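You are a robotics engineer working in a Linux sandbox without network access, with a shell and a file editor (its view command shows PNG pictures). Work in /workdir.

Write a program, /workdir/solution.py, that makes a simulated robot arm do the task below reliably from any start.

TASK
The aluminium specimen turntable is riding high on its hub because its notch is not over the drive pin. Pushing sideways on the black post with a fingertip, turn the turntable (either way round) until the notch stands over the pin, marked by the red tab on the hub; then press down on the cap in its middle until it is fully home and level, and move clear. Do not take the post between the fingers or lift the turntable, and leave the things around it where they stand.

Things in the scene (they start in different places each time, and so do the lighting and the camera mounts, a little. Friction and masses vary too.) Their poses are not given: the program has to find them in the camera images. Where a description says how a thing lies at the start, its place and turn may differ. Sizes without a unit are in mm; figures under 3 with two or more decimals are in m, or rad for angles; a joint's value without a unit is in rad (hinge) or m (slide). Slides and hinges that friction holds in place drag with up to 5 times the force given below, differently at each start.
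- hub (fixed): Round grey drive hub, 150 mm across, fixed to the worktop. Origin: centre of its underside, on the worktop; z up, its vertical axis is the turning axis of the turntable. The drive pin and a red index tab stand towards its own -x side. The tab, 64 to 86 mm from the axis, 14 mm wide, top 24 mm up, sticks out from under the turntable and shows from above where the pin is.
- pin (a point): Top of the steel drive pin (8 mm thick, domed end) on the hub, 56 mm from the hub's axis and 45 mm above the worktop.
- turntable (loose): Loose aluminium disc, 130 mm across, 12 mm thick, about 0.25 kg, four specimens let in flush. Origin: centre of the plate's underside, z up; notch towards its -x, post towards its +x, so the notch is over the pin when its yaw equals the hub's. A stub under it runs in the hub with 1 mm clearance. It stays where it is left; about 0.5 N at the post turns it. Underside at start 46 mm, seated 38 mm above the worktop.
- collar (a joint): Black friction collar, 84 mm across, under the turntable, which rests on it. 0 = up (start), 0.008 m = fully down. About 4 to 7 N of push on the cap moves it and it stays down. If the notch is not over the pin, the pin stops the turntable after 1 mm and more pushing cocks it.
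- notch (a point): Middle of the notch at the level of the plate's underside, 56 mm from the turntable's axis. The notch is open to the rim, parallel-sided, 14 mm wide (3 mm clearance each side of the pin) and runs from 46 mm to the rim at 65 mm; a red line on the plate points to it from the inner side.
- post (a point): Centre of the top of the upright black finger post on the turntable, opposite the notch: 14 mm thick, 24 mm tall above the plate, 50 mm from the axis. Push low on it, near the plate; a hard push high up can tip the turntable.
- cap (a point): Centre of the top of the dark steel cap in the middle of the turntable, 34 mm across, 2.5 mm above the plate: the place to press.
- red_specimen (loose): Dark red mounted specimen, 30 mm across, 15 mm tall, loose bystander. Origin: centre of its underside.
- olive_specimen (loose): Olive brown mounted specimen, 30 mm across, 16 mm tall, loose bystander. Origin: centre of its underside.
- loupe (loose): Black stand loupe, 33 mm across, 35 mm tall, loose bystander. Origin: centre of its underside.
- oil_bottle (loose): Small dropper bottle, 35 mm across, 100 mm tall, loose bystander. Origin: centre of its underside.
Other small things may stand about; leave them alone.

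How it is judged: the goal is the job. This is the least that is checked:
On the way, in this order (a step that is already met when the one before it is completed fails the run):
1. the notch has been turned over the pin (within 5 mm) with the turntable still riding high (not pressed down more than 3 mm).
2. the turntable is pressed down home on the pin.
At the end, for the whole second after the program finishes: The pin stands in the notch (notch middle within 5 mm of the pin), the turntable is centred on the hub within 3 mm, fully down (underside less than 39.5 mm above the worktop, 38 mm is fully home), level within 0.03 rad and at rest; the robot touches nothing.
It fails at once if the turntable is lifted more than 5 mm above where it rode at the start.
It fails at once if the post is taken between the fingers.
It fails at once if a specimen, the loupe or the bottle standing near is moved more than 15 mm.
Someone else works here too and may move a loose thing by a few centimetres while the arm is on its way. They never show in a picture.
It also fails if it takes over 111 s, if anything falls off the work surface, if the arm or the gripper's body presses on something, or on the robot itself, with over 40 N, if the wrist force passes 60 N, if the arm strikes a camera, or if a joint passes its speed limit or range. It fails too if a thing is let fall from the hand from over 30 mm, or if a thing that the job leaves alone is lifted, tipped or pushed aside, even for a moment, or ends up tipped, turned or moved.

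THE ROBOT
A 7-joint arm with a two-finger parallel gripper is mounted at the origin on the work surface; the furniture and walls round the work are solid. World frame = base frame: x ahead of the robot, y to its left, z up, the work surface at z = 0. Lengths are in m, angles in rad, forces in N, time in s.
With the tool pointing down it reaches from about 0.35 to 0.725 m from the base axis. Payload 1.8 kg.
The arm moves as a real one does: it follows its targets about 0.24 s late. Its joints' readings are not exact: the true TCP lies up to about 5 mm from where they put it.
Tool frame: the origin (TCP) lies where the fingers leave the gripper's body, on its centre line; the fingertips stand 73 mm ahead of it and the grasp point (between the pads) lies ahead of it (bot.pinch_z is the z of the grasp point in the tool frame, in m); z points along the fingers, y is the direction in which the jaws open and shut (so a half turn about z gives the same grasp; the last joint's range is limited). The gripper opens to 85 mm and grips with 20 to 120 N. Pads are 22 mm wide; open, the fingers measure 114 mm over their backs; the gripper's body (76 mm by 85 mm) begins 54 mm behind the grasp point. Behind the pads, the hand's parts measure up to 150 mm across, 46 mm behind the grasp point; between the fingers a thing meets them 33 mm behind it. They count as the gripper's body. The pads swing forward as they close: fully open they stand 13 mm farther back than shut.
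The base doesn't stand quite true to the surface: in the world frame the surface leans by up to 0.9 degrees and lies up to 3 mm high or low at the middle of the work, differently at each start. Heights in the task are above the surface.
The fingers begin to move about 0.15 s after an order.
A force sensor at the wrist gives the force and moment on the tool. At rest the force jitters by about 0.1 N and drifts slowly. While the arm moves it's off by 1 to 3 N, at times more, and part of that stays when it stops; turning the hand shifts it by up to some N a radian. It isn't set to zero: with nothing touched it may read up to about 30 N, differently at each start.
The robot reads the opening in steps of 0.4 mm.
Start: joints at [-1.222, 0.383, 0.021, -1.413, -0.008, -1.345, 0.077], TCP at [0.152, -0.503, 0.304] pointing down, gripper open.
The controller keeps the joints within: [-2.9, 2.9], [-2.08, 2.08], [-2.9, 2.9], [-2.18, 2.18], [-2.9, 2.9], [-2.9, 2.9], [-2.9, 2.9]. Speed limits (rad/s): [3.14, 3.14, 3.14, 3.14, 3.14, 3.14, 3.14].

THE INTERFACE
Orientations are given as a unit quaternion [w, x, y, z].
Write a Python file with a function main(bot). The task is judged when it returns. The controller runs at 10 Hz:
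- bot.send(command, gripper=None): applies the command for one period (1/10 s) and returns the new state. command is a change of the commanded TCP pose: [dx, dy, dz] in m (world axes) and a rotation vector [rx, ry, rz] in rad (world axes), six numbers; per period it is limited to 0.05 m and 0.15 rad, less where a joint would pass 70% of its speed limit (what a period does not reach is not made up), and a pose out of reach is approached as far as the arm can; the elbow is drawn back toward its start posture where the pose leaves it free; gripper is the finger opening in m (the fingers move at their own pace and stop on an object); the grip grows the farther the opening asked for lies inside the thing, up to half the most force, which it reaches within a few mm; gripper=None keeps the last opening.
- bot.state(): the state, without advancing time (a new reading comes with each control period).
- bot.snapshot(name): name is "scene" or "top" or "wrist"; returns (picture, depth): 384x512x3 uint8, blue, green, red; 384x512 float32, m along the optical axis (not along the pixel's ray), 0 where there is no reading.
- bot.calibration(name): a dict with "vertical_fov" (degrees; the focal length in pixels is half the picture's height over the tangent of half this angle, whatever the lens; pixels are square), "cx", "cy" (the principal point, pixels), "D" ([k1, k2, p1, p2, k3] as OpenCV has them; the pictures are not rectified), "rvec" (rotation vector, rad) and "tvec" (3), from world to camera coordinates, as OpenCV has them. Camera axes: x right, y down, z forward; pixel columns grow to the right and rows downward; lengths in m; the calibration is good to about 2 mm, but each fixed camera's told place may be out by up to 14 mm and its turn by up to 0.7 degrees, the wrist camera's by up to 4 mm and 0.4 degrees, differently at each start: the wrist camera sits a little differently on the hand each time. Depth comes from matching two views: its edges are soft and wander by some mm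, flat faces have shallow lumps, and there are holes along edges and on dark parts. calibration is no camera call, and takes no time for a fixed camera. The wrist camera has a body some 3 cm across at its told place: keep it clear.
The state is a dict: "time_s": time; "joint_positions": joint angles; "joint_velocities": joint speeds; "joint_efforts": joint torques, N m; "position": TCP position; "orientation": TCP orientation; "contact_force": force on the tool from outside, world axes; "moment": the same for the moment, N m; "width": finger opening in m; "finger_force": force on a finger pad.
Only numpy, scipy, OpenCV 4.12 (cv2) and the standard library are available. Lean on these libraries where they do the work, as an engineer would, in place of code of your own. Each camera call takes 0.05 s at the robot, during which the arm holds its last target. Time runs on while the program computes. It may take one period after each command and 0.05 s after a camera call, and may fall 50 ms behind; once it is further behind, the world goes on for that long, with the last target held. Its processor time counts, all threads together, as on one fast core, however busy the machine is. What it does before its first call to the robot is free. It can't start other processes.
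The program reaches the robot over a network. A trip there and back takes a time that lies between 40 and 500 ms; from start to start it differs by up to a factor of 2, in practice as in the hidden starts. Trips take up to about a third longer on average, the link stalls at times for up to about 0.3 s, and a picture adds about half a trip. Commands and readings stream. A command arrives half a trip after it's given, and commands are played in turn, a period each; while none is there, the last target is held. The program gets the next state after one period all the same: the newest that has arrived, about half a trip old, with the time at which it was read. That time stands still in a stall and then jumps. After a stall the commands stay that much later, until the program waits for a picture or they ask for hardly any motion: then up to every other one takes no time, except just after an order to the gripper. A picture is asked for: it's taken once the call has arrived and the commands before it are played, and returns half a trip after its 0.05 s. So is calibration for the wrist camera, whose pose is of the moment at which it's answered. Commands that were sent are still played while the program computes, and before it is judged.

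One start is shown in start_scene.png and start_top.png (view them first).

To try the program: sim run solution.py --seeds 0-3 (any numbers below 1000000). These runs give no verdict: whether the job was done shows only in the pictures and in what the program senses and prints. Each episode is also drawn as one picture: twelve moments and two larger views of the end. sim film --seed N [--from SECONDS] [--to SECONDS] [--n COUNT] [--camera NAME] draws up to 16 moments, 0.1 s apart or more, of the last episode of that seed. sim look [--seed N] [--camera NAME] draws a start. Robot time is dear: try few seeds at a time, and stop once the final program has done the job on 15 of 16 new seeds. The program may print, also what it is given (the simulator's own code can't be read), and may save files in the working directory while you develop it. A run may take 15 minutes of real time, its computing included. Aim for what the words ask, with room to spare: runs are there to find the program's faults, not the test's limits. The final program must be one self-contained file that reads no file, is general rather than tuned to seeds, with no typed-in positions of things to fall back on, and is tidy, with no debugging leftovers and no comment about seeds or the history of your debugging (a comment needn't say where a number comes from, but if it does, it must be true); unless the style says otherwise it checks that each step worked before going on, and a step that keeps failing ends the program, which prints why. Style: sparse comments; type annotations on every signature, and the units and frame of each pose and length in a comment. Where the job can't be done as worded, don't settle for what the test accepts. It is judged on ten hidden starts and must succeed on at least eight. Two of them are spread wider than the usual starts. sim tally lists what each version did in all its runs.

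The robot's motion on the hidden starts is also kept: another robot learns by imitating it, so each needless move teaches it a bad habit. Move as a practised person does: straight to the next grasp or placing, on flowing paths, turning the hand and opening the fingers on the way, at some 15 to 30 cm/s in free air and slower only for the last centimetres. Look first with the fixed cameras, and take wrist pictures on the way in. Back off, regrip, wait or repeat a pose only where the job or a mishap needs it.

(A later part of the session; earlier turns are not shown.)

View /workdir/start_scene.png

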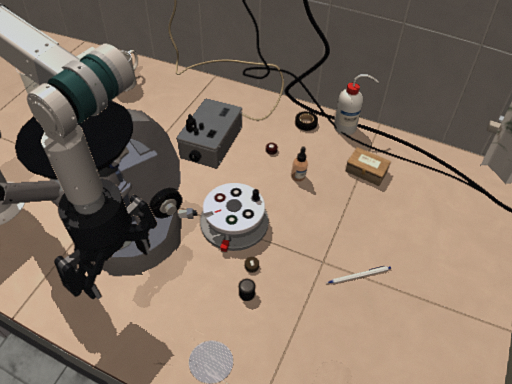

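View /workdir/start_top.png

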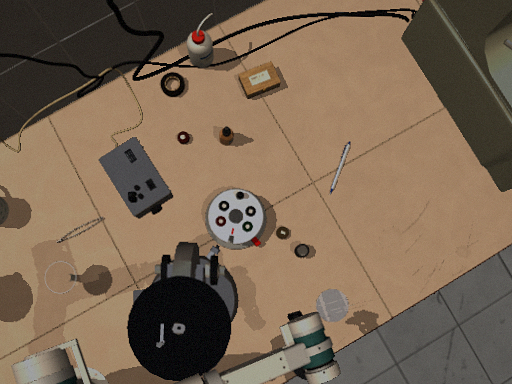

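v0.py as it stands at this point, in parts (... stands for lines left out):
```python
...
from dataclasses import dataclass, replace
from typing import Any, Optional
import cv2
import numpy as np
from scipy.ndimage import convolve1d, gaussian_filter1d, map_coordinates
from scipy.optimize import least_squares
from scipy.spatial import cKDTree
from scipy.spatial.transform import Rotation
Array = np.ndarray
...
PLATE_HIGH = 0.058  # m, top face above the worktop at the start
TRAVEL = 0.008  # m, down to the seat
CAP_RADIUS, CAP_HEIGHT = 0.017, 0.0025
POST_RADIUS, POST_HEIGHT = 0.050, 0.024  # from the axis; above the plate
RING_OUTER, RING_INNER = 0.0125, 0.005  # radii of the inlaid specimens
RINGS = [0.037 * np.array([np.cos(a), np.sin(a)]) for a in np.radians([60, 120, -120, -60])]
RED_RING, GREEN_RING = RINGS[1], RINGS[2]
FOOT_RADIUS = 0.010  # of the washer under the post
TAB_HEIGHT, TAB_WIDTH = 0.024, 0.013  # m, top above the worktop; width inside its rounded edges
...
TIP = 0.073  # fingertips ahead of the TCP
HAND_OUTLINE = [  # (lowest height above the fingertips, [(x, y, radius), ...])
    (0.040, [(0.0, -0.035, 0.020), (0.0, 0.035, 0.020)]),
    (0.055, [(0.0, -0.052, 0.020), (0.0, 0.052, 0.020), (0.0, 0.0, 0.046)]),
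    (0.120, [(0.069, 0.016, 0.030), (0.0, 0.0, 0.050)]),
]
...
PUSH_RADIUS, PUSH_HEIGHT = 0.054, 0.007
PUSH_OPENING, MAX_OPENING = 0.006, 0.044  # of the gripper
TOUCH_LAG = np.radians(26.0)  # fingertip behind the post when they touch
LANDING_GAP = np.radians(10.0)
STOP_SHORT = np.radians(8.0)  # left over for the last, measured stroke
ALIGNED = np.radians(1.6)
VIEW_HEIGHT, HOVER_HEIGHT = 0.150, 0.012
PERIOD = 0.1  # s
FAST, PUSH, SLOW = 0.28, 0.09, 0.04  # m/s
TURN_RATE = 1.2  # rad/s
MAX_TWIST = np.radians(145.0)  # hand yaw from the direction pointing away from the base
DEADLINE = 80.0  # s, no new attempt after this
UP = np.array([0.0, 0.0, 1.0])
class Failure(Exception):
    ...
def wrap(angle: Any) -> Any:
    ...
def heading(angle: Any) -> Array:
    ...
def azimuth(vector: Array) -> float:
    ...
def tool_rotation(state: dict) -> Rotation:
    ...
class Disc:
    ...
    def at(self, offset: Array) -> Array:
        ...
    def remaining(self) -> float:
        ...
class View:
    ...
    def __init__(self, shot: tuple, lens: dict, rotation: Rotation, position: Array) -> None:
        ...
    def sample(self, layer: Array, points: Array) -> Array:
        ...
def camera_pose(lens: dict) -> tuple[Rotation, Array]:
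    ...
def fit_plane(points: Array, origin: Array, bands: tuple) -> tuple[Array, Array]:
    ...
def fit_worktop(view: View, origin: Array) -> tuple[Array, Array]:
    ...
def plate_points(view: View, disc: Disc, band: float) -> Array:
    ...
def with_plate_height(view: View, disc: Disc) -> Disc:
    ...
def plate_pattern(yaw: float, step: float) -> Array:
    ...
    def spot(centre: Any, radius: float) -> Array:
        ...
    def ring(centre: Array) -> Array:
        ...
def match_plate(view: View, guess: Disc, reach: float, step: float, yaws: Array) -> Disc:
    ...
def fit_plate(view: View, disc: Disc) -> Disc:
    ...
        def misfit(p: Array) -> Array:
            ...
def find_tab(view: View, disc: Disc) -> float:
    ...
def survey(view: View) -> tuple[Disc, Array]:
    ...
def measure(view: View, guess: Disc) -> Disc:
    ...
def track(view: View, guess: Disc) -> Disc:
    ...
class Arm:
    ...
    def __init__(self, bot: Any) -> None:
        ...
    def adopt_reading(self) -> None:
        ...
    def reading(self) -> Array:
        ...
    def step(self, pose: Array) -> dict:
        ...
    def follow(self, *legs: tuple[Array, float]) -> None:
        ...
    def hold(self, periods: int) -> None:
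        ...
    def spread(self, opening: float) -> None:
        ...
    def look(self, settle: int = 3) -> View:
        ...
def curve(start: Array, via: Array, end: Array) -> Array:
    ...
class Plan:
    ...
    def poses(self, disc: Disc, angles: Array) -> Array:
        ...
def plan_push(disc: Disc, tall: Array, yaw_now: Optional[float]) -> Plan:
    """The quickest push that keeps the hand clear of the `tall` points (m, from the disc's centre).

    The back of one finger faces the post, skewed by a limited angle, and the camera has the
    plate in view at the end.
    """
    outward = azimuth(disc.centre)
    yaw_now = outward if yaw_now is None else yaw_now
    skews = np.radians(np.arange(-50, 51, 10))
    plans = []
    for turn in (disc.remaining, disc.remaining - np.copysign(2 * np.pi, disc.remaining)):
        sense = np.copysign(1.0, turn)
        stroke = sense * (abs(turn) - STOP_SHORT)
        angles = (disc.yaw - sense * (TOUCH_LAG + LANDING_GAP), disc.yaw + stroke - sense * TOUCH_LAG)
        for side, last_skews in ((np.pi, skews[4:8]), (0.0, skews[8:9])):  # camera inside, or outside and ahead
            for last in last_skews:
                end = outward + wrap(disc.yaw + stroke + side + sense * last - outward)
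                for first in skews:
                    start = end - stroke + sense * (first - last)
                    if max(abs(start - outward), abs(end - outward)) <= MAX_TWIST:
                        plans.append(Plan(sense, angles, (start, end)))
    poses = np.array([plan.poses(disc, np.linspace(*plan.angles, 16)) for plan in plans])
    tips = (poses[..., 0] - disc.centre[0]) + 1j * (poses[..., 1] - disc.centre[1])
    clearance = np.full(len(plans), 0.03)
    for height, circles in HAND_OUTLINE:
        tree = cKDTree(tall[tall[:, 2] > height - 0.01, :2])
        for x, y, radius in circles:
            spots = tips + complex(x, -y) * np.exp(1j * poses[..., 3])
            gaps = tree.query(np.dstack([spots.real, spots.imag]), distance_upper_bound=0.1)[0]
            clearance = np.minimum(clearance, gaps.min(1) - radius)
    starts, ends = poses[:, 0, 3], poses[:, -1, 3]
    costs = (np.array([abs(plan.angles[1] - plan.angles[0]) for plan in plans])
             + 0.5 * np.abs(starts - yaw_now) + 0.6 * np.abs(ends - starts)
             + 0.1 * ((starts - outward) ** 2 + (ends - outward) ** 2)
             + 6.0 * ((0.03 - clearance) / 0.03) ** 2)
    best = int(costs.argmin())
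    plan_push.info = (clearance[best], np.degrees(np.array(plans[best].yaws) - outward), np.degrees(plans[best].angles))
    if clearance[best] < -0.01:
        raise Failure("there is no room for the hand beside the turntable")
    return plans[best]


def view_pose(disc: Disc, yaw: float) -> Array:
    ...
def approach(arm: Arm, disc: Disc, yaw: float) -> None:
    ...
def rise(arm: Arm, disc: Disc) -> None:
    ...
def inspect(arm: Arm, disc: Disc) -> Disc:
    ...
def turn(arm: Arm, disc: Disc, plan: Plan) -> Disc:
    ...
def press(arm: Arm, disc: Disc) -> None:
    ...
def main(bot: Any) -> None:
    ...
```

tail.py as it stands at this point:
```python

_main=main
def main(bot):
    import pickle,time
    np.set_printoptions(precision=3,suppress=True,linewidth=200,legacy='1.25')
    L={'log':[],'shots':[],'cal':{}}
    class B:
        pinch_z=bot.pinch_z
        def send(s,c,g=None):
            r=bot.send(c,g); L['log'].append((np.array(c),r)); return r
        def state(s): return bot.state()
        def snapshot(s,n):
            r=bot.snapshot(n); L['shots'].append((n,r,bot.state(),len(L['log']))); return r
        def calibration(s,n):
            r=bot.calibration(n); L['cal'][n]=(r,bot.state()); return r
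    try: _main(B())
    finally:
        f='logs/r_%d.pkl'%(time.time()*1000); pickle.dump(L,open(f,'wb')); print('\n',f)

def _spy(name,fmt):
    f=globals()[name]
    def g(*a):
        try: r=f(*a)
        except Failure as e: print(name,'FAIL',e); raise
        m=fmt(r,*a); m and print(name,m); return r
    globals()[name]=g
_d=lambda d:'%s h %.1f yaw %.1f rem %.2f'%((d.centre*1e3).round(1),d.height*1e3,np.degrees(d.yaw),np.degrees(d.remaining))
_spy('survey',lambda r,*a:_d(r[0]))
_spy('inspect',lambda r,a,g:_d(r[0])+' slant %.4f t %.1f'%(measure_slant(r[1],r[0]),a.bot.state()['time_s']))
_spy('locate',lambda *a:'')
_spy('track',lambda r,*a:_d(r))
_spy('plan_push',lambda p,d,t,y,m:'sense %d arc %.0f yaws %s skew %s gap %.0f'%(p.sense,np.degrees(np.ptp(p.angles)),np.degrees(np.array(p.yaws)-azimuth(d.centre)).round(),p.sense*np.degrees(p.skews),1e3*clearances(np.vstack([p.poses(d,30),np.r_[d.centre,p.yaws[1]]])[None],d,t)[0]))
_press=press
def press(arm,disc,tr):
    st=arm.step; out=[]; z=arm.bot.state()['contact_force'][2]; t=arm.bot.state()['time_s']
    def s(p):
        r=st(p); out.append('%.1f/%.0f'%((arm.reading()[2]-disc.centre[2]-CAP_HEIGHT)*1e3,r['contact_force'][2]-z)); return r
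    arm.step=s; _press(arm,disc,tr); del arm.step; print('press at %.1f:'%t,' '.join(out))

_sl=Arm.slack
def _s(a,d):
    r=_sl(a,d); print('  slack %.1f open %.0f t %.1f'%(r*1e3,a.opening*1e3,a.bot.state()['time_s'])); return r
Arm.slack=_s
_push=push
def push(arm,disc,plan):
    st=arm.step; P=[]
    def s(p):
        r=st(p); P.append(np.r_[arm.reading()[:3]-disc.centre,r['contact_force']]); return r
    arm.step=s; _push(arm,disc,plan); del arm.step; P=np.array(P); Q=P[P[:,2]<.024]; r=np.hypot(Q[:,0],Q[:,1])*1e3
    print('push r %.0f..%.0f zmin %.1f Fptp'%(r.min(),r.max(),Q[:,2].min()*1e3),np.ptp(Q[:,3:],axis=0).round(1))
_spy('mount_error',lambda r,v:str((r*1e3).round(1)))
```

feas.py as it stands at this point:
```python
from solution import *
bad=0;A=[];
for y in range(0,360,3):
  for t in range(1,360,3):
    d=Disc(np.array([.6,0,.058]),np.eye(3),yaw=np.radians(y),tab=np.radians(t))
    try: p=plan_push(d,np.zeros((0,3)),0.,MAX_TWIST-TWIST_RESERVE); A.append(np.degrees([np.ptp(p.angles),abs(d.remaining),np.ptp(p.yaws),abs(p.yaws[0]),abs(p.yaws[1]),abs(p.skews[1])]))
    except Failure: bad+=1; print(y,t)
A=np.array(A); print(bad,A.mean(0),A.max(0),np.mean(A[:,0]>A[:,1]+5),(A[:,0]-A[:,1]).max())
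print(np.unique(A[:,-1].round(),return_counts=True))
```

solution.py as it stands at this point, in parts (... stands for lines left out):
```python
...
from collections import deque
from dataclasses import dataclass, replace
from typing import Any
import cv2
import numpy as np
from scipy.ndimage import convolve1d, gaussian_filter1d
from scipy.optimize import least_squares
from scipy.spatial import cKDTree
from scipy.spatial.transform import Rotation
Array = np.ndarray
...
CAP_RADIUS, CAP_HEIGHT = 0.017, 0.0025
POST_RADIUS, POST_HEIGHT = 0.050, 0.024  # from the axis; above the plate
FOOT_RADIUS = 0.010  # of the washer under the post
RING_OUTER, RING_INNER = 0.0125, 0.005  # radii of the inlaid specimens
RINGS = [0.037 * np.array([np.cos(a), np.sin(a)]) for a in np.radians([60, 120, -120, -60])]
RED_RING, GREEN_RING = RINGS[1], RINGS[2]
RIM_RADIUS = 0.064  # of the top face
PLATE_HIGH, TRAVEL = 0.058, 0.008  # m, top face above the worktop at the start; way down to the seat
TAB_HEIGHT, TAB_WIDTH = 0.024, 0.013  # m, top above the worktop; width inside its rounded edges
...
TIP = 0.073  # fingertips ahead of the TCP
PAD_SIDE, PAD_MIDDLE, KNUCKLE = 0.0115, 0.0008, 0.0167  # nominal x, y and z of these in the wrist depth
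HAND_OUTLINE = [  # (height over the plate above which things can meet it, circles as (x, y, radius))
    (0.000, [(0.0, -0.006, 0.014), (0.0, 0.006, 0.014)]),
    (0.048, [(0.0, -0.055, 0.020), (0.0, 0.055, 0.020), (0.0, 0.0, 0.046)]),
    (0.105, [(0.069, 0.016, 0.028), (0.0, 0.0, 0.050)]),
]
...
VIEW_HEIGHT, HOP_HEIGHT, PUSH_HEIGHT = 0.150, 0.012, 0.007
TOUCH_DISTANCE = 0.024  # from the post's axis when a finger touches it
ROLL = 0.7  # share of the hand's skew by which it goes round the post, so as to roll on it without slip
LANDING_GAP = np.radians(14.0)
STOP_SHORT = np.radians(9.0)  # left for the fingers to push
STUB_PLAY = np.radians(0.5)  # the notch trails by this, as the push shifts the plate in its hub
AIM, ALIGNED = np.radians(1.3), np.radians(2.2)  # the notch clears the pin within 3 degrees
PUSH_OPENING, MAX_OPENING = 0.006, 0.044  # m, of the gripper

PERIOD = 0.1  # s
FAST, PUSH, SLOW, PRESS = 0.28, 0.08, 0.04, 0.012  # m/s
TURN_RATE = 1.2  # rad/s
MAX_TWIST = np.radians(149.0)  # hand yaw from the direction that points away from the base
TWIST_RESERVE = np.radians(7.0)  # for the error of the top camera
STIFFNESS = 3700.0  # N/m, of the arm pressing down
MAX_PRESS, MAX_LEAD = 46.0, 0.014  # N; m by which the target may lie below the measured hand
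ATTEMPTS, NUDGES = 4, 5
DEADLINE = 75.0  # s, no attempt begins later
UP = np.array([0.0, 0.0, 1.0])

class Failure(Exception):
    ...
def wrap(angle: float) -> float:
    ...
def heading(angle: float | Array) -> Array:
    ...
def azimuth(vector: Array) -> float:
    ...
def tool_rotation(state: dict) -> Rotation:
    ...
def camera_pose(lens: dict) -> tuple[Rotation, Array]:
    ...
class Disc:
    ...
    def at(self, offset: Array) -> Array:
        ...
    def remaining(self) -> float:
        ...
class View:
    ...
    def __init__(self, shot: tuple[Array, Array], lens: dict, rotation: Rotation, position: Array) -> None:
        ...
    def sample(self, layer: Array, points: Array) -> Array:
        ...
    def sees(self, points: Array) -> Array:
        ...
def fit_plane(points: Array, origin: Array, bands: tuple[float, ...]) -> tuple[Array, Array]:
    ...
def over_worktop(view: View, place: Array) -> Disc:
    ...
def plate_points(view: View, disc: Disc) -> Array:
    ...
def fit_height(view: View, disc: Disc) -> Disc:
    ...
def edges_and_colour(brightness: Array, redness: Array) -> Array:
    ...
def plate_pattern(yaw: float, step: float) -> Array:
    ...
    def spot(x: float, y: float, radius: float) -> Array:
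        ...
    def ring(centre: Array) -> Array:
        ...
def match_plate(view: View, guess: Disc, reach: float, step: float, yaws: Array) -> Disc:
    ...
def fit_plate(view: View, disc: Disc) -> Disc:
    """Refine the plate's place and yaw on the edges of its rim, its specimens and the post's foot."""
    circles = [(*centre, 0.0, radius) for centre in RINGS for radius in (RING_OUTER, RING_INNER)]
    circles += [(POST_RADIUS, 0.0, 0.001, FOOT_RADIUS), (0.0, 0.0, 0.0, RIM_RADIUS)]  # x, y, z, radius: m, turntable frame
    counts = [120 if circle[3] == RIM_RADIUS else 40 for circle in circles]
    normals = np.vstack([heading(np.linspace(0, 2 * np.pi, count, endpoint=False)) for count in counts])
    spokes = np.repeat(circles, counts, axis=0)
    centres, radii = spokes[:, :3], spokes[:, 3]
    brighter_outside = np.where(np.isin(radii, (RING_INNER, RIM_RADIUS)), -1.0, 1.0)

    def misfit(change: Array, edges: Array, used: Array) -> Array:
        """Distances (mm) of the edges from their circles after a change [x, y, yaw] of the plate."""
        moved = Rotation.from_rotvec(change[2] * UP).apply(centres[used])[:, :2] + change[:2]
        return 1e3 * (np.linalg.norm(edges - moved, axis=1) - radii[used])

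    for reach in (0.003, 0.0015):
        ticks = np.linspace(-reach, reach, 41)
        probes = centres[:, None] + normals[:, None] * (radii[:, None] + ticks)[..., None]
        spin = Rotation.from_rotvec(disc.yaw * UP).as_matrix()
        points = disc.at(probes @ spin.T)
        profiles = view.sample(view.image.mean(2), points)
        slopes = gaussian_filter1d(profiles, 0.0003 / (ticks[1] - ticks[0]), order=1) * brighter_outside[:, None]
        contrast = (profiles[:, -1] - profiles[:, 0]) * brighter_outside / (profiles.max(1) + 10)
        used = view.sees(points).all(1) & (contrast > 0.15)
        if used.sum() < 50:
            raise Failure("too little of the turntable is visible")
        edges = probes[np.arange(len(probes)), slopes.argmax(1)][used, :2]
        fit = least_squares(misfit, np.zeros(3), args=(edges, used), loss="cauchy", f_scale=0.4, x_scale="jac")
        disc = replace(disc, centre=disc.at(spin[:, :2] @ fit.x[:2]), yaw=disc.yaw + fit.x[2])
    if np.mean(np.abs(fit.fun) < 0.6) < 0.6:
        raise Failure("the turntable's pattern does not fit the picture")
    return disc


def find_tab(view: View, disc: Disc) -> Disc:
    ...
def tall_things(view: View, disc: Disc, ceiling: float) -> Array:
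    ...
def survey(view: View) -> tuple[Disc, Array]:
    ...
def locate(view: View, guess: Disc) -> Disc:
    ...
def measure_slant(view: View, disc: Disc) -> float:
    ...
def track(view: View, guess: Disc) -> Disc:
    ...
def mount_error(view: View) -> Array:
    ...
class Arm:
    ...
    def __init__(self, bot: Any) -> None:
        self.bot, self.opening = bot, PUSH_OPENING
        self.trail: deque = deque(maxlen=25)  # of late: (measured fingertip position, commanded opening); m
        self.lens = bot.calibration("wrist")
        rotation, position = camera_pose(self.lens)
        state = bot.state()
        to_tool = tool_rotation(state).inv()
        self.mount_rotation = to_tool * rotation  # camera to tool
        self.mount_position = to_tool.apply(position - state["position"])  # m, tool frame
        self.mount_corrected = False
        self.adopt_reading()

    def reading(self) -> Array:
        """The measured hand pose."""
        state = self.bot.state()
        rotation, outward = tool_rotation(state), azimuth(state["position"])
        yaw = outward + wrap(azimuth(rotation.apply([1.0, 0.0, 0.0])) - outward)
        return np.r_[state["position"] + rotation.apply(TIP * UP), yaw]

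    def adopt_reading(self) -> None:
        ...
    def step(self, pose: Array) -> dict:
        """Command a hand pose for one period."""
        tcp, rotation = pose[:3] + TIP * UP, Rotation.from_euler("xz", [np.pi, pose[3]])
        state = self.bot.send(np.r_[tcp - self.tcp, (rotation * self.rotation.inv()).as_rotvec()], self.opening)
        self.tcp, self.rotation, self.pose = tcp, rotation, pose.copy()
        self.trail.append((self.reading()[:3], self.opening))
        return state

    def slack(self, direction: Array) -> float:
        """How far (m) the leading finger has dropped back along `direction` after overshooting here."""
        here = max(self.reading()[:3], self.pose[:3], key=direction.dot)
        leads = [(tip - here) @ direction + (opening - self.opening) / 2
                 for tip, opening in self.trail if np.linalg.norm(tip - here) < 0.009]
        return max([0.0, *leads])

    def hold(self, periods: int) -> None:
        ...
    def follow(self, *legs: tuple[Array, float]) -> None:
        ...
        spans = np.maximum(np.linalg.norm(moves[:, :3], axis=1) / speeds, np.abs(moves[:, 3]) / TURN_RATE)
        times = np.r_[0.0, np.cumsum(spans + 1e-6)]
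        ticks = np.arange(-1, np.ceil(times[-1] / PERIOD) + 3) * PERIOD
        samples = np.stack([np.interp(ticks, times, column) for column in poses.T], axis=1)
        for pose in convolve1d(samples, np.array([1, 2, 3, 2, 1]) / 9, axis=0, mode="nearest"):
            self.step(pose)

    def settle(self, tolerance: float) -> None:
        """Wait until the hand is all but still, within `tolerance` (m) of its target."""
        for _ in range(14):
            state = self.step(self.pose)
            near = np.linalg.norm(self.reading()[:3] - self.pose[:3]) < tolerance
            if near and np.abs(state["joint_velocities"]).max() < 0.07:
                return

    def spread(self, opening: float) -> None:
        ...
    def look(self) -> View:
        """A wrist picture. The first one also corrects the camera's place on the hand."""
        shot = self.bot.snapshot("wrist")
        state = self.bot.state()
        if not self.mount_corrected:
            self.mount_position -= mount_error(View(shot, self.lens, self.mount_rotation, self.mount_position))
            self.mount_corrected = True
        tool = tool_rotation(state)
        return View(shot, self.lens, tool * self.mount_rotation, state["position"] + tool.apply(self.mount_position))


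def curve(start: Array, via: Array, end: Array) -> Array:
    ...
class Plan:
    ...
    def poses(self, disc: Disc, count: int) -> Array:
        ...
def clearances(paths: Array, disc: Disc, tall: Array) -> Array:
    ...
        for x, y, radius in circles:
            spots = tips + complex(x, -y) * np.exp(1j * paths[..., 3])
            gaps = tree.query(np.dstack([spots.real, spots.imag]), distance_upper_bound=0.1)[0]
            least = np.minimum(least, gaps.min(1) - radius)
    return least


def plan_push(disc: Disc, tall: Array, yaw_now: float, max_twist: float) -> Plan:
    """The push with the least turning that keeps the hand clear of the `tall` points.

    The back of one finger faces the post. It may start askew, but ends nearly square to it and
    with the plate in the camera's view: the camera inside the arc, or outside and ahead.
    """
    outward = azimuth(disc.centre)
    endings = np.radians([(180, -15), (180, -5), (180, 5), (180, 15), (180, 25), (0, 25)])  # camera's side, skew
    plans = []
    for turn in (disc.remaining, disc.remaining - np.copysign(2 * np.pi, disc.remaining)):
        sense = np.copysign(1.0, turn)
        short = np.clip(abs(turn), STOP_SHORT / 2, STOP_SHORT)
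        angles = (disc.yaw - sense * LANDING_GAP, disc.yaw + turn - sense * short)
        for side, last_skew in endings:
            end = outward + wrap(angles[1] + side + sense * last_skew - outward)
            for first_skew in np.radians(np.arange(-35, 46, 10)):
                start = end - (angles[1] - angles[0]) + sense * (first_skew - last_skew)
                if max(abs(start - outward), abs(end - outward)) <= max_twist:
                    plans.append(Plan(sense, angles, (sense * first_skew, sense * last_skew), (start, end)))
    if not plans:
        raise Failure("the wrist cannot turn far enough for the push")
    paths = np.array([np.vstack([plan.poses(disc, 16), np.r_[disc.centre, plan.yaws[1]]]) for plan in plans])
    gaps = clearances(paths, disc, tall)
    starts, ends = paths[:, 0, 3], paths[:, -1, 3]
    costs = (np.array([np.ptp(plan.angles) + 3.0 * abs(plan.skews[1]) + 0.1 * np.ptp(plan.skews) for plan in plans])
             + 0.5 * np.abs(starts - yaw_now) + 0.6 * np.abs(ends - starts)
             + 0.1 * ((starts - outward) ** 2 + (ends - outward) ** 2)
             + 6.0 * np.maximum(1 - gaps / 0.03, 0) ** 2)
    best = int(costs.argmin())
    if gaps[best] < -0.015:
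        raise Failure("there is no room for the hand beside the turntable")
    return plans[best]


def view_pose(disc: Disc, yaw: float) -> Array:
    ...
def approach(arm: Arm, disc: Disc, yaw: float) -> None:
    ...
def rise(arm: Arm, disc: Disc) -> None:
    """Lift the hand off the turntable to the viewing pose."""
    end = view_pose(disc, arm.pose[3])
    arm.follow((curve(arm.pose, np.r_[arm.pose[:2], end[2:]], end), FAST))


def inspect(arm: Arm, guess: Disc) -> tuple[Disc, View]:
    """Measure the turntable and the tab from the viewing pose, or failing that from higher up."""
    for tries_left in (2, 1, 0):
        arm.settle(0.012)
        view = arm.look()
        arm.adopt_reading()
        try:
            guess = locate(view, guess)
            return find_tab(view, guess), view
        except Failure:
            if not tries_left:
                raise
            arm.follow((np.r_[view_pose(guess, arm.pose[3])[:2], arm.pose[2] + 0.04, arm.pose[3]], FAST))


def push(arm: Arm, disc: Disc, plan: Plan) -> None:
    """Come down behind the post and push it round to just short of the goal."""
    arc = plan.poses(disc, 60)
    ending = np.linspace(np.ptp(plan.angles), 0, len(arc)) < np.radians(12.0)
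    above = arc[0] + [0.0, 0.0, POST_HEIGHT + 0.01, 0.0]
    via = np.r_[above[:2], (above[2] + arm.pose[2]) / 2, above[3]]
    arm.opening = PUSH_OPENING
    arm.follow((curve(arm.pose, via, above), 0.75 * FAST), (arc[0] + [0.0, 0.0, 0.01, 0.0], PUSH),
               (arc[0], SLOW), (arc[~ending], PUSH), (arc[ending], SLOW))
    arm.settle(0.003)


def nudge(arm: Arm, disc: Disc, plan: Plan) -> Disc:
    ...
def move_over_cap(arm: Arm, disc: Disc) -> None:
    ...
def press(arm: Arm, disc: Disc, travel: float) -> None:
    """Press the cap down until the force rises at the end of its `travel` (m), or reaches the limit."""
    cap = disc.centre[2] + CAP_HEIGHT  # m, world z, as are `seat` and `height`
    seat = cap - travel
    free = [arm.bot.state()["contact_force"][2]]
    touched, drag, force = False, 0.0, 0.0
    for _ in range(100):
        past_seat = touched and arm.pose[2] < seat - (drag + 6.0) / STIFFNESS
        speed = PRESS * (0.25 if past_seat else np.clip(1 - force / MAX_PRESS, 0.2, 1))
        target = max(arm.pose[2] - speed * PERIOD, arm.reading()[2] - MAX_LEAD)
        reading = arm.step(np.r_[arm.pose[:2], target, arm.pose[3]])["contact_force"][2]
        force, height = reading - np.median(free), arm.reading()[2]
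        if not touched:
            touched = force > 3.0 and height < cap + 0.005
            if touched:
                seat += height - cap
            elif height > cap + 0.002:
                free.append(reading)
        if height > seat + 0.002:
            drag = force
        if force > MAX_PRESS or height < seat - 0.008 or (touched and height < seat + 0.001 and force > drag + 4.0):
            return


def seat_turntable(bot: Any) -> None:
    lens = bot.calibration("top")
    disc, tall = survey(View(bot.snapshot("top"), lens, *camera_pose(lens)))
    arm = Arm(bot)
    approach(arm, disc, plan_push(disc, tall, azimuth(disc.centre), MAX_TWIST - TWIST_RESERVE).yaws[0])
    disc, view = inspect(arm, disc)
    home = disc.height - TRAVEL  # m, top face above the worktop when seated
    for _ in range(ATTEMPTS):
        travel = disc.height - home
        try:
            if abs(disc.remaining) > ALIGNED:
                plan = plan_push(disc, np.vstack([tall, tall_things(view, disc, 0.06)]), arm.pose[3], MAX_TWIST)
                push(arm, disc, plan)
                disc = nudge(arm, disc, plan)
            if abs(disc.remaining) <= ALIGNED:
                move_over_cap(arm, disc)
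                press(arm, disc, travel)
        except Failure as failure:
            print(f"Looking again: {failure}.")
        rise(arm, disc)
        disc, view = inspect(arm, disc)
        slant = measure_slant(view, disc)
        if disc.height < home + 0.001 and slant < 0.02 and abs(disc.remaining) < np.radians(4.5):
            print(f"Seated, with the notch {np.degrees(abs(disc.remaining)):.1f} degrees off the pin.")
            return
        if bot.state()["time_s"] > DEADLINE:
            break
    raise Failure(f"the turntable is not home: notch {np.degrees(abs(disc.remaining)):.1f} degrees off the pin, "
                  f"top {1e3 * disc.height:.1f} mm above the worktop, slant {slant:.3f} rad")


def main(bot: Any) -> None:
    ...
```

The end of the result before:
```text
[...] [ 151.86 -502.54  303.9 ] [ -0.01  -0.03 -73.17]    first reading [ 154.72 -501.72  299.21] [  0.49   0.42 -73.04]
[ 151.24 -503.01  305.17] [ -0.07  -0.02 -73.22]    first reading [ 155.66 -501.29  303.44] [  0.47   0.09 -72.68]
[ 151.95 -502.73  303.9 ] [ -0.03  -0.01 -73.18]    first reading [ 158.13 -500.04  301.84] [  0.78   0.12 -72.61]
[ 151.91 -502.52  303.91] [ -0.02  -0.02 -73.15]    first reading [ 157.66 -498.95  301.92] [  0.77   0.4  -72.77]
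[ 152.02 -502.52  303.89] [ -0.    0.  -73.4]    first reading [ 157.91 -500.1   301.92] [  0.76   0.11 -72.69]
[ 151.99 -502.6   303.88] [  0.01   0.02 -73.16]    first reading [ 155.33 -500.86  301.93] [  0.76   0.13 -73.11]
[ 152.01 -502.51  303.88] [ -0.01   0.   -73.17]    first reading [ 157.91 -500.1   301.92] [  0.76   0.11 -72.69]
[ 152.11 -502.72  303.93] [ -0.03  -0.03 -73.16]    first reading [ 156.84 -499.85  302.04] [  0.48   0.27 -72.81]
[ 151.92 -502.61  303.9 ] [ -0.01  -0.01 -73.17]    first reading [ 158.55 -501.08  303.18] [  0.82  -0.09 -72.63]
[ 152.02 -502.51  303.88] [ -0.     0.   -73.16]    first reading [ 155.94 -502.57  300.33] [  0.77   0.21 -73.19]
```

```bash
cd /workdir; python3 - <<'E'
s=open('solution.py').read()
def rep(a,b):
    global s
    assert s.count(a)==1,a
    s=s.replace(a,b)
rep("yaw_now: float, max_twist: float) -> Plan:","yaw_now: float) -> Plan:")
rep("<= max_twist:","<= MAX_TWIST:")
rep("MAX_TWIST = np.radians(149.0)  # hand yaw from the direction that points away from the base\nTWIST_RESERVE = np.radians(7.0)  # for the error of the top camera",
"EASY_TWIST, MAX_TWIST = np.radians([138.0, 156.0])  # hand yaw from the direction away from the base\nSTART_TCP = np.array([0.152, -0.503, 0.304])  # m, the robot's first target, with the camera facing outward")
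rep(", MAX_TWIST - TWIST_RESERVE)",")")
rep("arm.pose[3], MAX_TWIST)","arm.pose[3])")
rep("np.arange(-35, 46, 10)","np.arange(-45, 56, 10)")
rep('''    starts, ends = paths[:, 0, 3], paths[:, -1, 3]
''','''    starts, ends = paths[:, 0, 3], paths[:, -1, 3]
    twists = np.abs(np.array([starts, ends]) - outward)
    first_skews, last_skews = np.abs([plan.skews for plan in plans]).T
''')
a=s.index("    costs = ("); b=s.index("    best = int(costs")
s=s[:a]+'''    costs = (np.array([np.ptp(plan.angles) for plan in plans])
             + 0.5 * np.abs(starts - yaw_now) + 0.6 * np.abs(ends - starts)
             + 3.0 * last_skews + 0.2 * first_skews + 4.0 * np.maximum(first_skews - 0.65, 0)
             + (0.1 * twists ** 2 + 10.0 * np.maximum(twists - EASY_TWIST, 0)).sum(0)
             + 6.0 * np.maximum(1 - gaps / 0.03, 0) ** 2)
'''+s[b:]
rep('''        self.mount_corrected = False
        self.adopt_reading()
''','''        self.mount_corrected = False
        self.pose = np.r_[START_TCP - TIP * UP, azimuth(START_TCP)]  # the commanded hand pose
''')
a=s.index("    def reading(self)"); b=s.index("    def slack")
s=s[:a]+'''    def tips(self) -> Array:
        """The measured position (m) of the fingertips."""
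        state = self.bot.state()
        return state["position"] + tool_rotation(state).apply(TIP * UP)

    def step(self, pose: Array) -> dict:
        """Command a hand pose for one period."""
        change = pose - self.pose
        state = self.bot.send(np.r_[change[:3], change[3] * UP], self.opening)
        self.pose = pose.copy()
        self.trail.append((self.tips(), self.opening))
        return state

'''+s[b:]
s=s.replace("self.reading()[:3]","self.tips()").replace("arm.reading()[2]","arm.tips()[2]")
rep('''    def settle(self, tolerance: float) -> None:
        """Wait until the hand is all but still, within `tolerance` (m) of its target."""''','''    def settle(self) -> None:
        """Wait until the hand is all but still at its target."""''')
rep("< tolerance","< 0.003")
rep("arm.settle(0.012)","arm.settle()"); rep("arm.settle(0.003)","arm.settle()")
rep("        arm.adopt_reading()\n","")
rep('''        shot = self.bot.snapshot("wrist")
        state = self.bot.state()
''','''        before = self.bot.state()
        shot = self.bot.snapshot("wrist")
        after = self.bot.state()
''')
rep('''        tool = tool_rotation(state)
        return View(shot, self.lens, tool * self.mount_rotation, state["position"] + tool.apply(self.mount_position))
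''','''        tool = Rotation.concatenate([tool_rotation(before), tool_rotation(after)]).mean()
        tcp = (before["position"] + after["position"]) / 2
        return View(shot, self.lens, tool * self.mount_rotation, tcp + tool.apply(self.mount_position))
''')
open('solution.py','w').write(s)
E
sed -i 's/lambda p,d,t,y,m:/lambda p,d,t,y:/; s/arm.reading()/arm.tips()/g' tail.py; sed -i 's/,MAX_TWIST-TWIST_RESERVE)/)/; s/abs(p.skews\[1\])/abs(p.skews[0]),abs(p.skews[1])/' feas.py; echo "print(np.unique(A[:,-2].round(),return_counts=True))" >>feas.py; python3 feas.py | tail -5; awk 'length>120{print FILENAME": "FNR}' solution.py; sed -n '/^class Arm/,$p' solution.py
```

```text
0 [96.49305556 90.         74.92416667 48.80486111 62.56493056 27.45486111
 11.41875   ] [219. 179. 174. 145. 155.  55.  25.] 0.19430555555555556 73.00000000000006
(array([ 5., 15., 25.]), array([9523,  511, 4366]))
(array([ 5., 15., 25., 35., 45., 55.]), array([3005,  685, 1129, 9105,  303,  173]))
solution.py: 217
class Arm:
    """Streams hand poses to the robot and takes wrist pictures."""

    def __init__(self, bot: Any) -> None:
        self.bot, self.opening = bot, PUSH_OPENING
        self.trail: deque = deque(maxlen=25)  # of late: (measured fingertip position, commanded opening); m
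        self.lens = bot.calibration("wrist")
        rotation, position = camera_pose(self.lens)
        state = bot.state()
        to_tool = tool_rotation(state).inv()
        self.mount_rotation = to_tool * rotation  # camera to tool
        self.mount_position = to_tool.apply(position - state["position"])  # m, tool frame
        self.mount_corrected = False
        self.pose = np.r_[START_TCP - TIP * UP, azimuth(START_TCP)]  # the commanded hand pose

    def tips(self) -> Array:
        """The measured position (m) of the fingertips."""
        state = self.bot.state()
        return state["position"] + tool_rotation(state).apply(TIP * UP)

    def step(self, pose: Array) -> dict:
        """Command a hand pose for one period."""
        change = pose - self.pose
        state = self.bot.send(np.r_[change[:3], change[3] * UP], self.opening)
        self.pose = pose.copy()
        self.trail.append((self.tips(), self.opening))
        return state

    def slack(self, direction: Array) -> float:
        """How far (m) the leading finger has dropped back along `direction` after overshooting here."""
        here = max(self.tips(), self.pose[:3], key=direction.dot)
        leads = [(tip - here) @ direction + (opening - self.opening) / 2
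                 for tip, opening in self.trail if np.linalg.norm(tip - here) < 0.009]
        return max([0.0, *leads])

    def hold(self, periods: int) -> None:
        for _ in range(periods):
            self.step(self.pose)

    def follow(self, *legs: tuple[Array, float]) -> None:
        """Run through legs of (hand poses, speed in m/s) as one smooth movement."""
        poses = np.vstack([self.pose, *(leg for leg, _ in legs)])
        speeds = np.concatenate([np.full(len(np.atleast_2d(leg)), speed) for leg, speed in legs])
        moves = np.diff(poses, axis=0)
        spans = np.maximum(np.linalg.norm(moves[:, :3], axis=1) / speeds, np.abs(moves[:, 3]) / TURN_RATE)
        times = np.r_[0.0, np.cumsum(spans + 1e-6)]
        ticks = np.arange(-1, np.ceil(times[-1] / PERIOD) + 3) * PERIOD
        samples = np.stack([np.interp(ticks, times, column) for column in poses.T], axis=1)
        for pose in convolve1d(samples, np.array([1, 2, 3, 2, 1]) / 9, axis=0, mode="nearest"):
            self.step(pose)

    def settle(self) -> None:
        """Wait until the hand is all but still at its target."""
        for _ in range(14):
            state = self.step(self.pose)
            near = np.linalg.norm(self.tips() - self.pose[:3]) < 0.003
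            if near and np.abs(state["joint_velocities"]).max() < 0.07:
                return

    def spread(self, opening: float) -> None:
        """Open the fingers gently to `opening` (m), with the arm at rest."""
        while opening - self.opening > 1e-5:
            left = opening - self.opening
            self.opening += min(left, np.clip(left * 0.6, 0.0015, 0.006))
            self.hold(1)
        self.hold(6)  # the hand gives a little under the push and creeps back

    def look(self) -> View:
        """A wrist picture. The first one also corrects the camera's place on the hand."""
        before = self.bot.state()
        shot = self.bot.snapshot("wrist")
        after = self.bot.state()
        if not self.mount_corrected:
            self.mount_position -= mount_error(View(shot, self.lens, self.mount_rotation, self.mount_position))
            self.mount_corrected = True
        tool = Rotation.concatenate([tool_rotation(before), tool_rotation(after)]).mean()
        tcp = (before["position"] + after["position"]) / 2
        return View(shot, self.lens, tool * self.mount_rotation, tcp + tool.apply(self.mount_position))


def curve(start: Array, via: Array, end: Array) -> Array:
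    """Hand poses on the quadratic Bezier curve that is drawn towards `via`."""
    s = np.linspace(0, 1, 21)[1:, None]
    return (1 - s) ** 2 * start + 2 * s * (1 - s) * via + s ** 2 * end


@dataclass(frozen=True)
class Plan:
    """The arm's push round the turntable's axis. Each pair holds the values (rad) at its two ends."""
    sense: float  # +1 anticlockwise, -1 clockwise
    angles: tuple[float, float]  # direction of a post that the finger would just touch
    skews: tuple[float, float]  # of the finger's back from square to the post's path, anticlockwise
    yaws: tuple[float, float]  # of the hand

    def poses(self, disc: Disc, count: int) -> Array:
        angles, skews = np.linspace(*self.angles, count), np.linspace(*self.skews, count)
        behind = TOUCH_DISTANCE * heading(angles - self.sense * np.pi / 2 + ROLL * skews)
        return np.c_[disc.at(POST_RADIUS * heading(angles) + behind + PUSH_HEIGHT * UP), np.linspace(*self.yaws, count)]


def clearances(paths: Array, disc: Disc, tall: Array) -> Array:
    """For each path of hand poses, the least gap (m) to the `tall` points (m, from the disc's centre)."""
    tips = (paths[..., 0] - disc.centre[0]) + 1j * (paths[..., 1] - disc.centre[1])
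    least = np.full(len(paths), np.inf)
    for height, circles in HAND_OUTLINE:
        tree = cKDTree(tall[tall[:, 2] > height, :2])
        for x, y, radius in circles:
            spots = tips + complex(x, -y) * np.exp(1j * paths[..., 3])
            gaps = tree.query(np.dstack([spots.real, spots.imag]), distance_upper_bound=0.1)[0]
            least = np.minimum(least, gaps.min(1) - radius)
    return least


def plan_push(disc: Disc, tall: Array, yaw_now: float) -> Plan:
    """The push with the least turning that keeps the hand clear of the `tall` points.

    The back of one finger faces the post. It may start askew, but ends nearly square to it and
    with the plate in the camera's view: the camera inside the arc, or outside and ahead.
    """
    outward = azimuth(disc.centre)
    endings = np.radians([(180, -15), (180, -5), (180, 5), (180, 15), (180, 25), (0, 25)])  # camera's side, skew
    plans = []
    for turn in (disc.remaining, disc.remaining - np.copysign(2 * np.pi, disc.remaining)):
        sense = np.copysign(1.0, turn)
        short = np.clip(abs(turn), STOP_SHORT / 2, STOP_SHORT)
        angles = (disc.yaw - sense * LANDING_GAP, disc.yaw + turn - sense * short)
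        for side, last_skew in endings:
            end = outward + wrap(angles[1] + side + sense * last_skew - outward)
            for first_skew in np.radians(np.arange(-45, 56, 10)):
                start = end - (angles[1] - angles[0]) + sense * (first_skew - last_skew)
                if max(abs(start - outward), abs(end - outward)) <= MAX_TWIST:
                    plans.append(Plan(sense, angles, (sense * first_skew, sense * last_skew), (start, end)))
    if not plans:
        raise Failure("the wrist cannot turn far enough for the push")
    paths = np.array([np.vstack([plan.poses(disc, 16), np.r_[disc.centre, plan.yaws[1]]]) for plan in plans])
    gaps = clearances(paths, disc, tall)
    starts, ends = paths[:, 0, 3], paths[:, -1, 3]
    twists = np.abs(np.array([starts, ends]) - outward)
    first_skews, last_skews = np.abs([plan.skews for plan in plans]).T
    costs = (np.array([np.ptp(plan.angles) for plan in plans])
             + 0.5 * np.abs(starts - yaw_now) + 0.6 * np.abs(ends - starts)
             + 3.0 * last_skews + 0.2 * first_skews + 4.0 * np.maximum(first_skews - 0.65, 0)
             + (0.1 * twists ** 2 + 10.0 * np.maximum(twists - EASY_TWIST, 0)).sum(0)
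             + 6.0 * np.maximum(1 - gaps / 0.03, 0) ** 2)
    best = int(costs.argmin())
    if gaps[best] < -0.015:
        raise Failure("there is no room for the hand beside the turntable")
    return plans[best]


def view_pose(disc: Disc, yaw: float) -> Array:
    """The hand pose from which the wrist camera sees the plate and the tab."""
    return np.r_[disc.centre + 0.018 * heading(disc.tab) - 0.025 * heading(yaw) + VIEW_HEIGHT * UP, yaw]


def approach(arm: Arm, disc: Disc, yaw: float) -> None:
    """Swing round the base to the viewing pose."""
    end = view_pose(disc, yaw)
    via = (arm.pose + end) / 2
    via[:3] += 0.08 * heading(azimuth(via))
    via[2] = max(arm.pose[2], end[2])
    arm.follow((curve(arm.pose, via, end), FAST))


def rise(arm: Arm, disc: Disc) -> None:
    """Lift the hand off the turntable to the viewing pose."""
    end = view_pose(disc, arm.pose[3])
    arm.follow((curve(arm.pose, np.r_[arm.pose[:2], end[2:]], end), FAST))


def inspect(arm: Arm, guess: Disc) -> tuple[Disc, View]:
    """Measure the turntable and the tab from the viewing pose, or failing that from higher up."""
    for tries_left in (2, 1, 0):
        arm.settle()
        view = arm.look()
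        try:
            guess = locate(view, guess)
            return find_tab(view, guess), view
        except Failure:
            if not tries_left:
                raise
            arm.follow((np.r_[view_pose(guess, arm.pose[3])[:2], arm.pose[2] + 0.04, arm.pose[3]], FAST))


def push(arm: Arm, disc: Disc, plan: Plan) -> None:
    """Come down behind the post and push it round to just short of the goal."""
    arc = plan.poses(disc, 60)
    ending = np.linspace(np.ptp(plan.angles), 0, len(arc)) < np.radians(12.0)
    above = arc[0] + [0.0, 0.0, POST_HEIGHT + 0.01, 0.0]
    via = np.r_[above[:2], (above[2] + arm.pose[2]) / 2, above[3]]
    arm.opening = PUSH_OPENING
    arm.follow((curve(arm.pose, via, above), 0.75 * FAST), (arc[0] + [0.0, 0.0, 0.01, 0.0], PUSH),
               (arc[0], SLOW), (arc[~ending], PUSH), (arc[ending], SLOW))
    arm.settle()


def nudge(arm: Arm, disc: Disc, plan: Plan) -> Disc:
    """Finish the turn by spreading the fingers, then shut them. Returns the turntable as last seen."""
    disc = replace(disc, yaw=plan.angles[1], tab=disc.tab + plan.sense * STUB_PLAY)
    try:
        for nudges in range(NUDGES + 1):
            disc = track(arm.look(), disc)
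            left = plan.sense * disc.remaining
            stroke = POST_RADIUS * left + arm.slack(plan.sense * heading(disc.yaw + np.pi / 2))  # m
            opening = arm.opening + 2 * stroke * np.cos(plan.skews[1])
            if left < (AIM if nudges < 2 else ALIGNED) or opening > MAX_OPENING or nudges == NUDGES:
                return disc
            arm.spread(opening)
            disc = replace(disc, yaw=disc.yaw + plan.sense * left)
    finally:
        arm.opening = 0.0
        arm.hold(1)


def move_over_cap(arm: Arm, disc: Disc) -> None:
    """Bring the shut fingertips to just above the cap, bowing away from the post if it is near."""
    over = np.r_[disc.at(HOP_HEIGHT * UP), arm.pose[3]]
    via = np.r_[over[:2], (over[2] + arm.pose[2]) / 2, over[3]]
    if arm.pose[2] < disc.centre[2] + POST_HEIGHT:
        behind = wrap(azimuth(arm.pose[:3] - disc.centre) - disc.yaw)
        via[:3] = disc.at(0.8 * POST_RADIUS * heading(disc.yaw + behind + np.copysign(0.2, behind)) + HOP_HEIGHT * UP)
    arm.opening = 0.0
    arm.follow((curve(arm.pose, via, over), 1.3 * PUSH), (np.r_[disc.at((CAP_HEIGHT + 0.004) * UP), over[3]], SLOW))


def press(arm: Arm, disc: Disc, travel: float) -> None:
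    """Press the cap down until the force rises at the end of its `travel` (m), or reaches the limit."""
    cap = disc.centre[2] + CAP_HEIGHT  # m, world z, as are `seat` and `height`
    seat = cap - travel
    free = [arm.bot.state()["contact_force"][2]]
    touched, drag, force = False, 0.0, 0.0
    for _ in range(100):
        past_seat = touched and arm.pose[2] < seat - (drag + 6.0) / STIFFNESS
        speed = PRESS * (0.25 if past_seat else np.clip(1 - force / MAX_PRESS, 0.2, 1))
        target = max(arm.pose[2] - speed * PERIOD, arm.tips()[2] - MAX_LEAD)
        reading = arm.step(np.r_[arm.pose[:2], target, arm.pose[3]])["contact_force"][2]
        force, height = reading - np.median(free), arm.tips()[2]
        if not touched:
            touched = force > 3.0 and height < cap + 0.005
            if touched:
                seat += height - cap
            elif height > cap + 0.002:
                free.append(reading)
        if height > seat + 0.002:
            drag = force
        if force > MAX_PRESS or height < seat - 0.008 or (touched and height < seat + 0.001 and force > drag + 4.0):
            return


def seat_turntable(bot: Any) -> None:
    lens = bot.calibration("top")
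    disc, tall = survey(View(bot.snapshot("top"), lens, *camera_pose(lens)))
    arm = Arm(bot)
    approach(arm, disc, plan_push(disc, tall, azimuth(disc.centre)).yaws[0])
    disc, view = inspect(arm, disc)
    home = disc.height - TRAVEL  # m, top face above the worktop when seated
    for _ in range(ATTEMPTS):
        travel = disc.height - home
        try:
            if abs(disc.remaining) > ALIGNED:
                plan = plan_push(disc, np.vstack([tall, tall_things(view, disc, 0.06)]), arm.pose[3])
                push(arm, disc, plan)
                disc = nudge(arm, disc, plan)
            if abs(disc.remaining) <= ALIGNED:
                move_over_cap(arm, disc)
                press(arm, disc, travel)
        except Failure as failure:
            print(f"Looking again: {failure}.")
        rise(arm, disc)
        disc, view = inspect(arm, disc)
        slant = measure_slant(view, disc)
        if disc.height < home + 0.001 and slant < 0.02 and abs(disc.remaining) < np.radians(4.5):
            print(f"Seated, with the notch {np.degrees(abs(disc.remaining)):.1f} degrees off the pin.")
            return
        if bot.state()["time_s"] > DEADLINE:
            break
    raise Failure(f"the turntable is not home: notch {np.degrees(abs(disc.remaining)):.1f} degrees off the pin, "
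                  f"top {1e3 * disc.height:.1f} mm above the worktop, slant {slant:.3f} rad")


def main(bot: Any) -> None:
    try:
        seat_turntable(bot)
    except Failure as failure:
        print(f"Stopped: {failure}.")
```

```bash
cd /workdir; python3 - <<'E'
s=open('solution.py').read()
def rep(a,b):
    global s
    assert s.count(a)==1,a
    s=s.replace(a,b)
rep('''    circles = [(*centre, 0.0, radius) for centre''','''    # Circles as (x, y, z, radius): m, turntable frame.
    circles = [(*centre, 0.0, radius) for centre''')
rep("  # x, y, z, radius: m, turntable frame","")
rep("height < cap + 0.005","height < cap + 0.003")
rep('''        arm.settle()
        view = arm.look()
''','''        arm.settle()
        view = arm.look()
        if np.linalg.norm(arm.tips() - arm.pose[:3]) > 0.01:  # the controller has cut the target short
            arm.pose[:3] = arm.tips()
''')
rep('''The measured position (m) of the fingertips.''','''The measured position (m, world) of the fingertips.''')
rep("# of late: (measured fingertip position, commanded opening); m","# recent (measured fingertips in the world, opening); m")
open('solution.py','w').write(s)
E
cat solution.py tail.py > dev.py; for s in 18 22 38; do sim run dev.py --seeds $s; done; sim film --seed 18 --from 3 --to 15 --n 16
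```

```text
seed 18: ran (17.97 s, 1.05 s of it while the program computed)
  peaks (forces smoothed over 0.04 s; joint_speed as a share of its limit): {'wrist_N': 19.35, 'joint_speed': 0.39}
  printed:
    survey [ 434.9 -351.4   58. ] h 58.0 yaw 123.0 rem 90.20
    plan_push sense 1 arc 95 yaws [-27.  48.] skew [  5. -15.] gap 16
    mount_error [-1.4  1.  -3.8]
    inspect [ 432.9 -359.2   58.4] h 57.3 yaw 124.8 rem 88.76 slant 0.0015 t 4.2
    plan_push sense 1 arc 94 yaws [-35.  49.] skew [ -5. -15.] gap 3
    push r 52..55 zmin 3.5 Fptp [1.4 2.2 2.1]
    track [ 432.6 -358.5   58.6] h 57.5 yaw 204.5 rem 9.54
      slack 0.0 open 6 t 9.1
    track [ 432.  -358.5   58.6] h 57.5 yaw 214.6 rem -0.53
      slack 0.0 open 22 t 10.8
    press at 12.0: 7.1/-1 5.9/-0 5.0/-1 4.3/-0 3.6/-0 2.7/-0 1.8/-0 0.7/-0 -0.0/2 -0.2/7 -0.4/9 -1.2/9 -2.0/9 -3.3/9 -4.0/10 -4.9/10 -5.9/10 -6.9/10 -7.7/10 -8.2/12 -8.3/14
    inspect [ 433.2 -359.3   49.5] h 49.3 yaw 214.5 rem -0.38 slant 0.0029 t 16.5
    Seated, with the notch 0.4 degrees off the pin.
    
     logs/r_1799216029692.pkl
seed 18 drawn, picture: /workdir/pics/film_30_18.png
1 run
seed 22: ran (15.64 s, 1.02 s of it while the program computed)
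  peaks (forces smoothed over 0.04 s; joint_speed as a share of its limit): {'wrist_N': 15.72, 'joint_speed': 0.38}
  printed:
    survey [ 477.2 -479.3   58. ] h 58.0 yaw 42.0 rem 14.57
    plan_push sense 1 arc 20 yaws [-82. -82.] skew [25.  5.] gap inf
    mount_error [-0.6  1.  -0. ]
    inspect [ 486.5 -471.1   56. ] h 57.3 yaw 45.2 rem 13.24 slant 0.0035 t 3.5
    plan_push sense 1 arc 18 yaws [-80. -81.] skew [25.  5.] gap inf
    push r 58..61 zmin 3.9 Fptp [0.9 0.8 1.1]
    track [ 484.5 -474.    55.7] h 57.0 yaw 48.7 rem 10.28
      slack 0.0 open 6 t 6.5
    track [ 483.6 -473.6   55.9] h 57.2 yaw 58.7 rem 0.29
      slack 0.0 open 24 t 8.1
    press at 9.4: 6.4/-0 5.3/-0 4.5/-0 3.8/-0 3.4/-0 2.8/-0 2.3/-0 1.9/-0 1.0/-0 0.1/5 0.1/8 -0.8/9 -1.9/8 -3.1/9 -4.2/9 -5.2/8 -6.3/9 -7.1/8 -7.7/9 -7.9/9 -7.9/10 -7.9/11 -7.9/12 -7.9/12 -7.9/12 -7.9/13
    inspect [ 484.  -474.4   47.2] h 49.3 yaw 59.0 rem -1.02 slant 0.0034 t 14.2
    Seated, with the notch 1.0 degrees off the pin.
    
     logs/r_1799216057832.pkl
seed 22 drawn, picture: /workdir/pics/film_31_22.png
1 run
seed 38: ran (20.85 s, 1.12 s of it while the program computed)
  peaks (forces smoothed over 0.04 s; joint_speed as a share of its limit): {'wrist_N': 17.19, 'joint_speed': 0.34}
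  printed:
    survey [ 464.5 -454.9   58. ] h 58.0 yaw 279.0 rem 110.90
    plan_push sense 1 arc 116 yaws [-16.  90.] skew [35. 25.] gap inf
    mount_error [-0.6  0.9 -2.8]
    inspect [ 459.4 -462.4   59.1] h 56.9 yaw 278.6 rem 112.58 slant 0.0010 t 4.0
    plan_push sense 1 arc 118 yaws [-15.  92.] skew [35. 25.] gap inf
    push r 56..64 zmin 2.8 Fptp [2.1 1.9 1.7]
    track [ 459.8 -462.6   58. ] h 55.8 yaw 384.7 rem 7.00
      slack 0.0 open 6 t 9.5
    track [ 457.8 -463.5   58.3] h 56.1 yaw 387.6 rem 4.14
      slack 0.0 open 17 t 11.3
    track [ 457.8 -463.5   58.3] h 56.1 yaw 391.2 rem 0.56
      slack 0.0 open 24 t 12.9
    press at 14.2: 8.7/-0 7.6/-1 6.2/-1 5.2/-1 4.3/-0 3.7/-0 3.3/-0 2.9/-0 2.6/-0 1.7/-0 -0.1/2 -0.2/7 -0.5/9 -1.5/9 -2.7/9 -3.8/9 -5.1/9 -6.1/9 -7.1/9 -8.1/9 -8.3/11 -8.3/12 -8.3/13
    inspect [ 457.9 -463.3   50.3] h 49.1 yaw 31.8 rem -0.16 slant 0.0014 t 19.4
    Seated, with the notch 0.2 degrees off the pin.
    
     logs/r_1799216091404.pkl
seed 38 drawn, picture: /workdir/pics/film_32_38.png
1 run
picture: /workdir/pics/part_1_18.png
```

View /workdir/pics/part_1_18.png

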